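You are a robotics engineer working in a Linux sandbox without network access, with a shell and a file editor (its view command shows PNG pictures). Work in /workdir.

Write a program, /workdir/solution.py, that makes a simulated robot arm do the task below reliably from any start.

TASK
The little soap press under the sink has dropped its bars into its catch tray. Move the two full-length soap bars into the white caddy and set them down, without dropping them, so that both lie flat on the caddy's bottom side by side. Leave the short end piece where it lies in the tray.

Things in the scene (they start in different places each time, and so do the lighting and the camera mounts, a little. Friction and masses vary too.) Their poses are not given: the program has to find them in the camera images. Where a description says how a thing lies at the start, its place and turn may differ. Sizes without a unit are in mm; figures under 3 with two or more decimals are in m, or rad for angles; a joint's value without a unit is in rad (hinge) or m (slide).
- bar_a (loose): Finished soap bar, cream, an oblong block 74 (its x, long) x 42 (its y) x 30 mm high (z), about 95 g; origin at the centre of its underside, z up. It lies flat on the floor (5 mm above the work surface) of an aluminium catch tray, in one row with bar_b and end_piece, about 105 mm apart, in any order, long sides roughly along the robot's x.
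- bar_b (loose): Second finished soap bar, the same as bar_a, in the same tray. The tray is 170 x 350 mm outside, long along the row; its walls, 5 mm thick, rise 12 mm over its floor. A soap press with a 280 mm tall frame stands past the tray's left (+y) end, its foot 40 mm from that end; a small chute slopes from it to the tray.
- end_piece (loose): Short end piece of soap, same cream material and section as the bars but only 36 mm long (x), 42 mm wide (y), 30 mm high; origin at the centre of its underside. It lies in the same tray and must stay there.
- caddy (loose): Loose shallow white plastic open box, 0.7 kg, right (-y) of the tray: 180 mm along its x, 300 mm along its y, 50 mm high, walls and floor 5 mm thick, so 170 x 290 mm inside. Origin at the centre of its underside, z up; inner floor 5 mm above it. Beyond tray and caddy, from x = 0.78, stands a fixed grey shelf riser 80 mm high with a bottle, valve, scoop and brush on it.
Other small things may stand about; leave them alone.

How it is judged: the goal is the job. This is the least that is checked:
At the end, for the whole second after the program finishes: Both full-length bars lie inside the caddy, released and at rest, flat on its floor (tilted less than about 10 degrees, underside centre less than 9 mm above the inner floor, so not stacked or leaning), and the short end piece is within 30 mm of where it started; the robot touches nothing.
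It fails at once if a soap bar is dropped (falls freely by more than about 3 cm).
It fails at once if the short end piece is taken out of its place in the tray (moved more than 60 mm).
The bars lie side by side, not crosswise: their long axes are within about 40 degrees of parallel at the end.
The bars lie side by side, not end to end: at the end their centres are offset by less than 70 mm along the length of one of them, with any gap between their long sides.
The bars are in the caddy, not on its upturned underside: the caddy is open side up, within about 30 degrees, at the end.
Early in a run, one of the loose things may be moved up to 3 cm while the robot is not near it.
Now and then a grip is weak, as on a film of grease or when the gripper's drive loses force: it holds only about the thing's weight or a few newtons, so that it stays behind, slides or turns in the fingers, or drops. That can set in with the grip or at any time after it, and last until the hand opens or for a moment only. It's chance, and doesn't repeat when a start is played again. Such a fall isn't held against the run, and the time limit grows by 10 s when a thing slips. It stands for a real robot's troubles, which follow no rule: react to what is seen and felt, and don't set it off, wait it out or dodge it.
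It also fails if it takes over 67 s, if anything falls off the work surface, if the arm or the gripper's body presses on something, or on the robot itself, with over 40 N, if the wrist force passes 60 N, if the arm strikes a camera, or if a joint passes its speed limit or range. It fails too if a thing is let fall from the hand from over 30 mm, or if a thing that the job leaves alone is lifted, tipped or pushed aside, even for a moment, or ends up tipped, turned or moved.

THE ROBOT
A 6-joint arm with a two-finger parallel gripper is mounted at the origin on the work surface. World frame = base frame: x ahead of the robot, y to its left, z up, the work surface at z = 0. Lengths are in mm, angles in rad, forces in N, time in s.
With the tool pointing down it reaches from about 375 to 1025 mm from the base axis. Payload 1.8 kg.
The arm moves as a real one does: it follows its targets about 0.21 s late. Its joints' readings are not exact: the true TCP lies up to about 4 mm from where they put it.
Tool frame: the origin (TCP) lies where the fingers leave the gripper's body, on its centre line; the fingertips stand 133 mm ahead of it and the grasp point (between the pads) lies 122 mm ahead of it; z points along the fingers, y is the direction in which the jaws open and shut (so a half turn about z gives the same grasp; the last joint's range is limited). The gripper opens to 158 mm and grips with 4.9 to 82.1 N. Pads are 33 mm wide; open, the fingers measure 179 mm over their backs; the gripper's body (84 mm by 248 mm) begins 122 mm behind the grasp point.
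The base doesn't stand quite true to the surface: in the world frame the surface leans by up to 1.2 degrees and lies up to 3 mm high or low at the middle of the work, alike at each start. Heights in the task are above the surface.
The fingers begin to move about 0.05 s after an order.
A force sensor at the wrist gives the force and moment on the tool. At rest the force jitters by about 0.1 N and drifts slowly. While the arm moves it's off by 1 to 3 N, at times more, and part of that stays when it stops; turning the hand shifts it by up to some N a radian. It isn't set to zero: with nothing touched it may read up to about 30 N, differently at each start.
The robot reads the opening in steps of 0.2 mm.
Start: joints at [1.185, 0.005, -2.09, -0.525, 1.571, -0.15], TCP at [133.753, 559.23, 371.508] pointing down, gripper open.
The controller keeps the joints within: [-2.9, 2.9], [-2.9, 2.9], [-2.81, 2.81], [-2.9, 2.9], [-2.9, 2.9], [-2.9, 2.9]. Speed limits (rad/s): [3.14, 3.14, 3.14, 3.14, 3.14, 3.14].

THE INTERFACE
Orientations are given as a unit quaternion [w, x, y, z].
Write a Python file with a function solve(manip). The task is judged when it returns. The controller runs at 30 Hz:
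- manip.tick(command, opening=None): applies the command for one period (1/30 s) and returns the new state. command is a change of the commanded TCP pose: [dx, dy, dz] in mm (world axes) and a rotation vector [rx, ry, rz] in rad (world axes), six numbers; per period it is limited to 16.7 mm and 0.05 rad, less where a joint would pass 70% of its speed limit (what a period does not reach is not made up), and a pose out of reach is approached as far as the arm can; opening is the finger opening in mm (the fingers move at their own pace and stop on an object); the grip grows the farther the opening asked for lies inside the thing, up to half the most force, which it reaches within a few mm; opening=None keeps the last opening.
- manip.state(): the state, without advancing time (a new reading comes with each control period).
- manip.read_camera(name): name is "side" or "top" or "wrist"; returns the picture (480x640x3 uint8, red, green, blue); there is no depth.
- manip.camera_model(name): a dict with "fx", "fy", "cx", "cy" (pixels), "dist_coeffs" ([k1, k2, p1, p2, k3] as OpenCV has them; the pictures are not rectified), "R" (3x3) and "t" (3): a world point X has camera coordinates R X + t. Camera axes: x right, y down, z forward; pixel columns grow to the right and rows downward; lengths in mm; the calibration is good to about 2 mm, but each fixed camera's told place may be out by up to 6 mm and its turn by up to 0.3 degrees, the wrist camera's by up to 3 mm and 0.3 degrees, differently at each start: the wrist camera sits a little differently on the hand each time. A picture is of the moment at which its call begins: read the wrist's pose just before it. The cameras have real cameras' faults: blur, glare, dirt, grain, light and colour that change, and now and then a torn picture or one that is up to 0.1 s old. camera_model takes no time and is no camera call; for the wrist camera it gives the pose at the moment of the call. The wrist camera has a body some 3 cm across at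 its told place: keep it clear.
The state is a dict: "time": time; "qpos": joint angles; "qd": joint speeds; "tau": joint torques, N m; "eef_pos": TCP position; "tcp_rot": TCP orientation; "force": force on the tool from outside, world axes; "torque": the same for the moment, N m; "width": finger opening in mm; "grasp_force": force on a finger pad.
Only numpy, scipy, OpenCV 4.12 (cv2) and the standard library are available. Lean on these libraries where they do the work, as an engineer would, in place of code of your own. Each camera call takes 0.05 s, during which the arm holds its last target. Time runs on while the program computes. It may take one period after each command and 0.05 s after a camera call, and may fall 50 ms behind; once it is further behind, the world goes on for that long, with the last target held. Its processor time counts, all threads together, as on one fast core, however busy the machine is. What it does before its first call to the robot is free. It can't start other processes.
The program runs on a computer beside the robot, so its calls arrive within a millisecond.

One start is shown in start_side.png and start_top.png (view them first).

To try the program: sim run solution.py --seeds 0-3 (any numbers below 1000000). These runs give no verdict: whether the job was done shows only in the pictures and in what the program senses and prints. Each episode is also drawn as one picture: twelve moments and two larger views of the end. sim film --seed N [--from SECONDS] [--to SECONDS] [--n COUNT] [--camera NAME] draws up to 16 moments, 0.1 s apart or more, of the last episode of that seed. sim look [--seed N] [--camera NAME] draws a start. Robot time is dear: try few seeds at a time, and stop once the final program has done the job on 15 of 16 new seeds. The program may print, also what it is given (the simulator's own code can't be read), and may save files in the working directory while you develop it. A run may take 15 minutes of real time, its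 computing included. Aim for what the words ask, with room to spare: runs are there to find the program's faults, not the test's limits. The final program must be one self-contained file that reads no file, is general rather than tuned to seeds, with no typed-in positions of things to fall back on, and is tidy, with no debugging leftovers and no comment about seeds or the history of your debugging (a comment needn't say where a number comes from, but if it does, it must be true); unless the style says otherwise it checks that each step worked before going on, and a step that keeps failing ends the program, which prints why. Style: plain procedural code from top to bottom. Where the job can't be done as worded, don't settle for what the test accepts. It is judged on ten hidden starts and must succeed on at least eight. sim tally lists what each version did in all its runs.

View /workdir/start_side.png

View /workdir/start_top.png

```bash
cd /workdir; ls -la; sim --help; nproc; python3 -V
```

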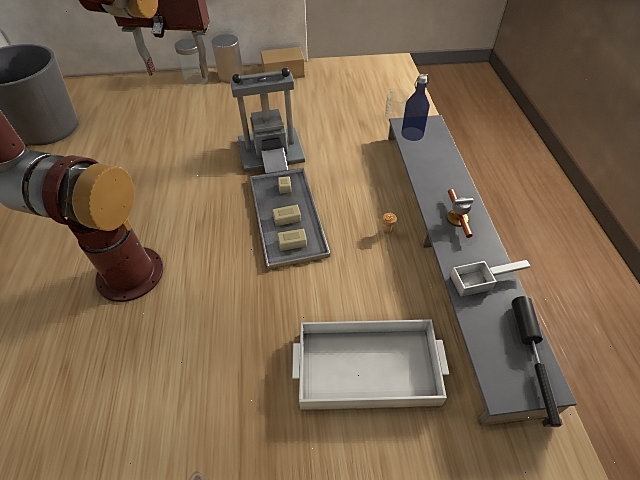

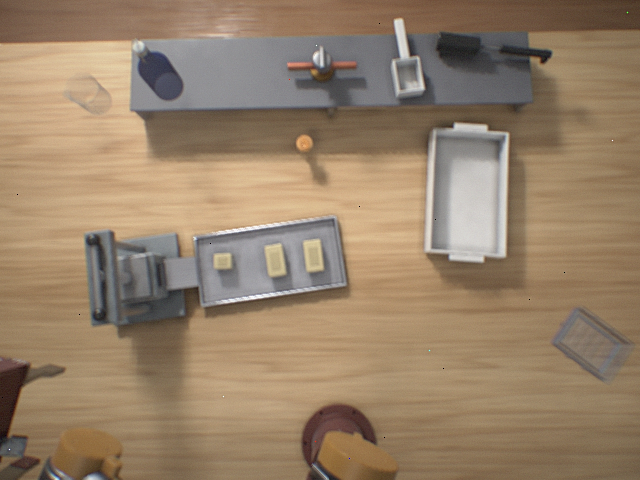

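```text
total 860
drwxr-xr-x  3 agent agent   4096 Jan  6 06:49 .
drwxr-xr-x 23 root  root    4096 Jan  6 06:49 ..
drwxr-xr-x  2 agent agent   4096 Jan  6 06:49 pics
-rw-r--r--  1 agent agent 405894 Jan  1  1970 start_side.png
-rw-r--r--  1 agent agent 456310 Jan  1  1970 start_top.png
usage: sim [-h] {run,look,film,tally} ...

positional arguments:
  {run,look,film,tally}

options:
  -h, --help            show this help message and exit
4
Python 3.13.15
```

```bash
cd /workdir; sim run -h; sim look -h; sim film -h; for s in 1 2 3 4 5 6; do sim look --seed $s --camera top; done; ls pics
```

```text
usage: sim run [-h] [--seeds SEEDS] [--film] program

positional arguments:
  program

options:
  -h, --help     show this help message and exit
  --seeds SEEDS
  --film
usage: sim look [-h] [--seed SEED] [--camera CAMERA]

options:
  -h, --help       show this help message and exit
  --seed SEED
  --camera CAMERA
usage: sim film [-h] [--seed SEED] [--from START] [--to STOP] [--n N]
                [--camera CAMERA]

options:
  -h, --help       show this help message and exit
  --seed SEED
  --from START
  --to STOP
  --n N
  --camera CAMERA
picture: /workdir/pics/look_1.png
picture: /workdir/pics/look_2.png
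picture: /workdir/pics/look_3.png
picture: /workdir/pics/look_4.png
picture: /workdir/pics/look_5.png
picture: /workdir/pics/look_6.png
look_1.png
look_2.png
look_3.png
look_4.png
look_5.png
look_6.png
```

```bash
cd /workdir; for s in 7 8 9 10 11 12; do sim look --seed $s --camera top >/dev/null; done; python3 -c "
import cv2,numpy as np
im=[cv2.imread(f'pics/look_{i}.png') for i in range(1,13)]
print(im[0].shape)
for k in (0,1):
  a=im[6*k:6*k+6]
  cv2.imwrite(f'm{k}.png',np.vstack([np.hstack(a[:3]),np.hstack(a[3:])]))
"
```

View /workdir/m0.png

View /workdir/m1.png

```text
(480, 640, 3)
```

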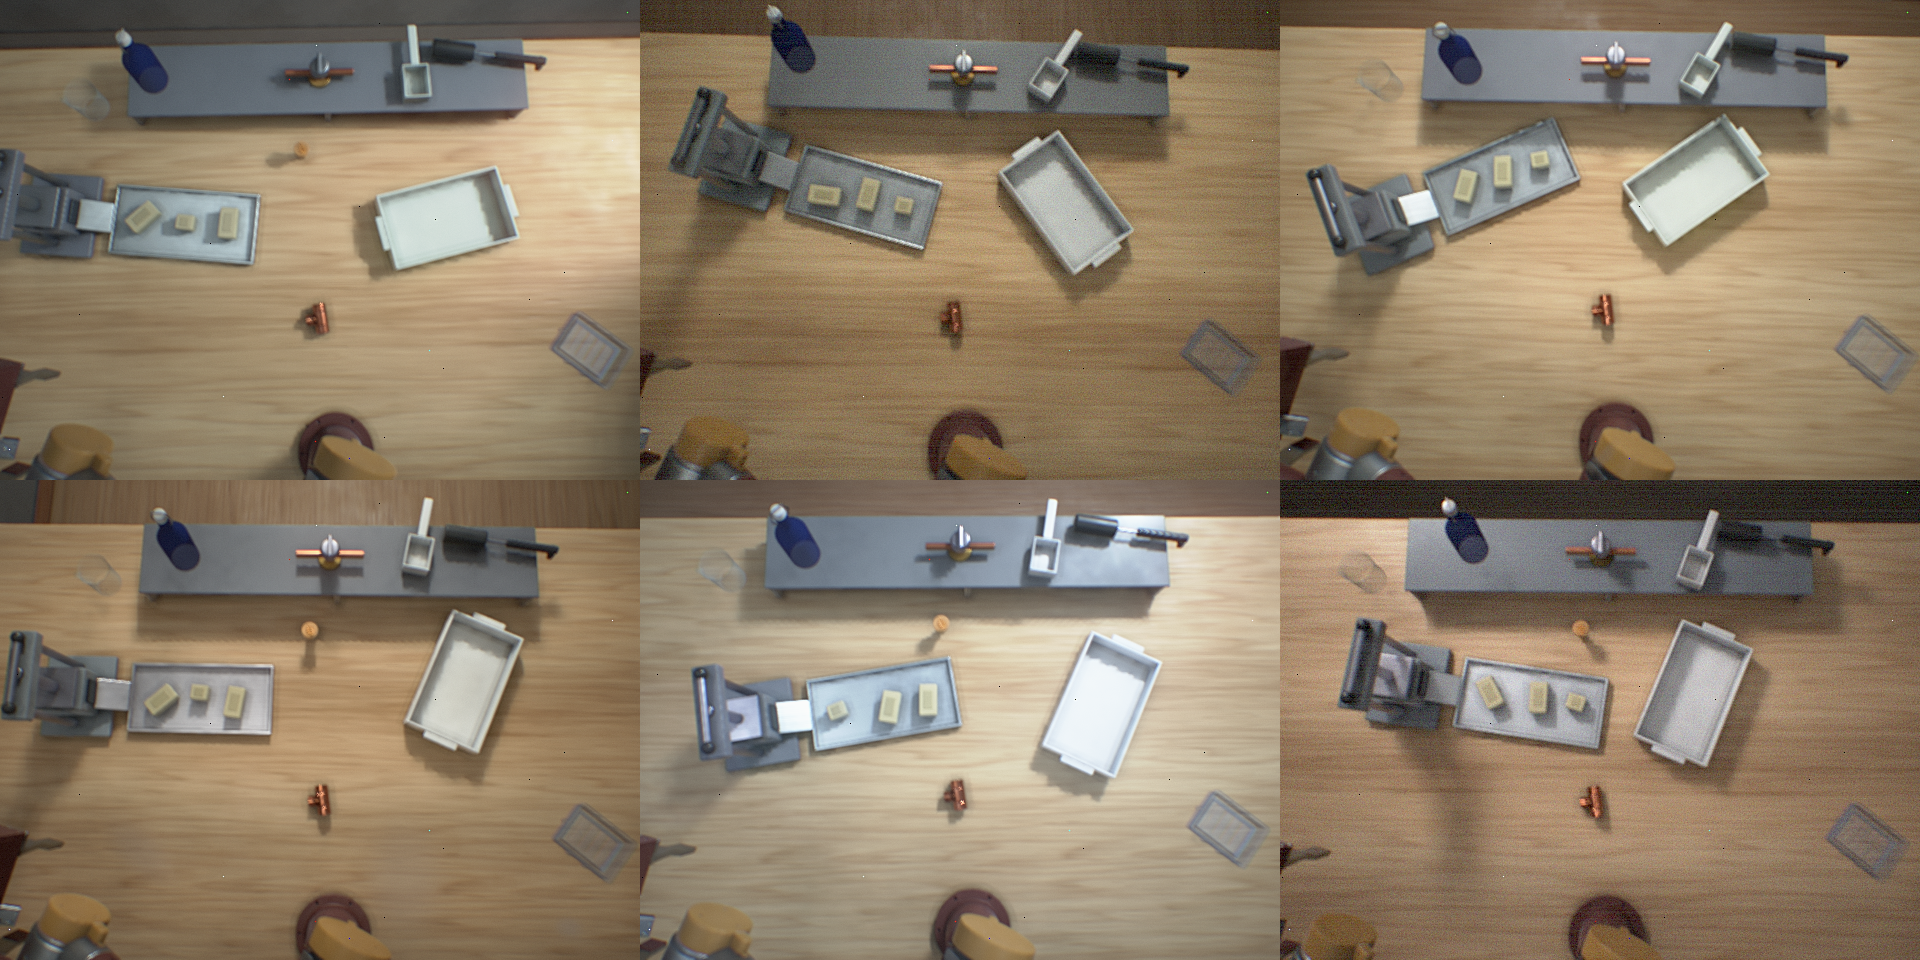

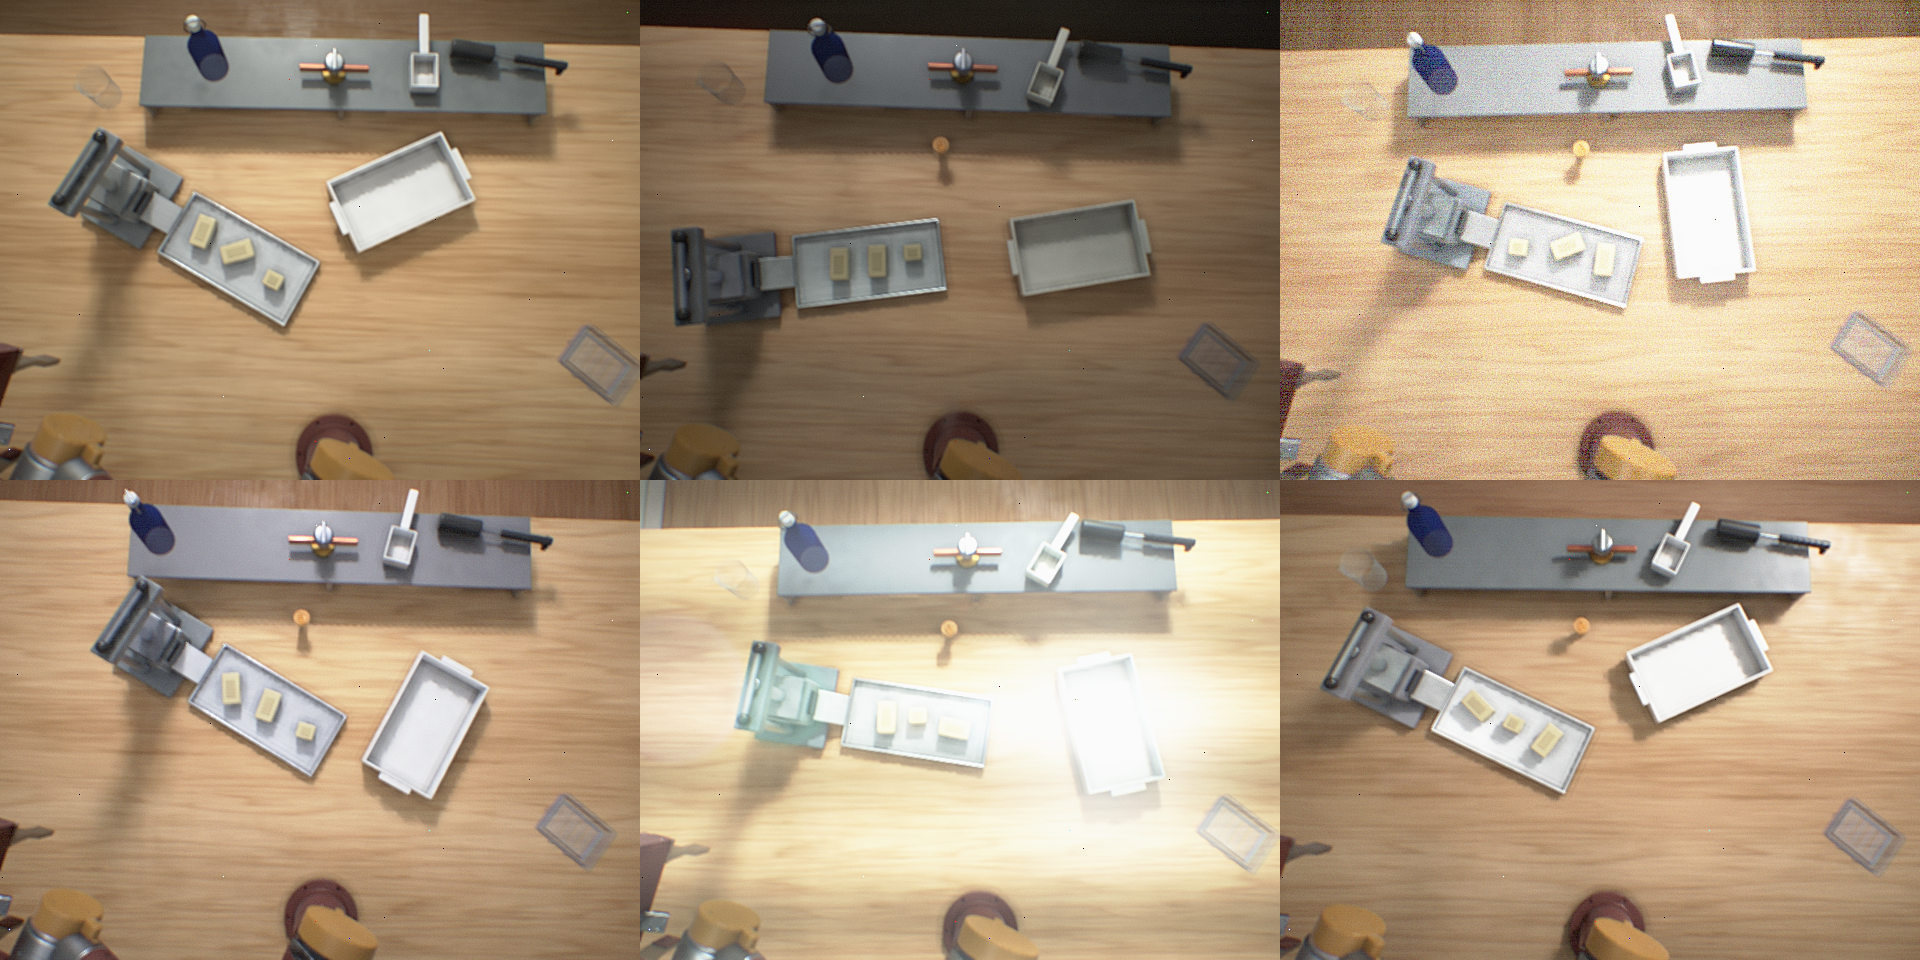

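```bash
cd /workdir; mkdir -p data; cat > probe.py <<'E'
import numpy as np, cv2, pickle, time
from scipy.spatial.transform import Rotation as Ro
def solve(m):
    np.set_printoptions(precision=3,suppress=True)
    D=[]
    def snap(n):
        s=m.state(); c=m.camera_model(n); D.append((n,s,c,m.read_camera(n)))
    s=m.state(); print(s)
    for n in ('top','side','wrist'):
        snap(n); c=D[-1][2]; print(n,c, -np.array(c['R']).T@np.array(c['t']))
    pickle.dump(D,open('data/p0.pkl','wb'))
E
sim run probe.py --seeds 11; python3 -c "
import pickle,cv2,numpy as np
D=pickle.load(open('data/p0.pkl','rb'))
cv2.imwrite('m0.png',np.hstack([d[3][...,::-1] for d in D]))"
```

View /workdir/m0.png

```text
seed 11: ran (1.45 s)
  peaks (forces smoothed over 0.04 s; joint_speed as a share of its limit): {'wrist_N': 0.69, 'joint_speed': 0.0}
  printed:
    {'time': 0.0, 'qpos': array([ 1.185,  0.006, -2.1  , -0.519,  1.571, -0.15 ]), 'qd': array([-0.004,  0.006, -0.009,  0.004, -0.006, -0.001]), 'tau': array([  0.256, -39.085,  23.41 ,  -5.313,   0.   ,  -0.01 ]), 'eef_pos': array([132.012, 554.851, 364.927]), 'tcp_rot': array([ 0.004,  0.785,  0.619, -0.007]), 'force': array([-10.372,   6.599,  -7.893]), 'torque': array([-0.103, -0.058,  0.097]), 'grasp_force': 0.0, 'width': 157.941}
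    top {'fx': 489.59, 'fy': 489.59, 'cx': 316.41, 'cy': 217.19, 'dist_coeffs': array([0., 0., 0., 0., 0.]), 'R': array([[-0.006, -1.   , -0.026],
           [-0.987,  0.01 , -0.163],
           [ 0.163,  0.025, -0.986]]), 't': array([  52.042,  525.28 , 1121.681])} [ 335.683   18.818 1193.214]
    side {'fx': 431.4, 'fy': 430.9333333333333, 'cx': 329.1466666666667, 'cy': 240.1, 'dist_coeffs': array([-0.055,  0.064,  0.   , -0.   , -0.021]), 'R': array([[ 0.999, -0.051,  0.006],
           [-0.036, -0.771, -0.636],
           [ 0.037,  0.635, -0.772]]), 't': array([-504.781,   80.666, 1158.893])} [ 464.105 -699.467  948.523]
    wrist {'fx': 268.5133333333333, 'fy': 268.5133333333333, 'cx': 319.5, 'cy': 239.5, 'dist_coeffs': array([0., 0., 0., 0., 0.]), 'R': array([[ 0.973, -0.231, -0.003],
           [-0.224, -0.946,  0.232],
           [-0.057, -0.225, -0.973]]), 't': array([ -7.463, 523.643, 594.996])} [158.391 627.888 457.107]
1 run
```

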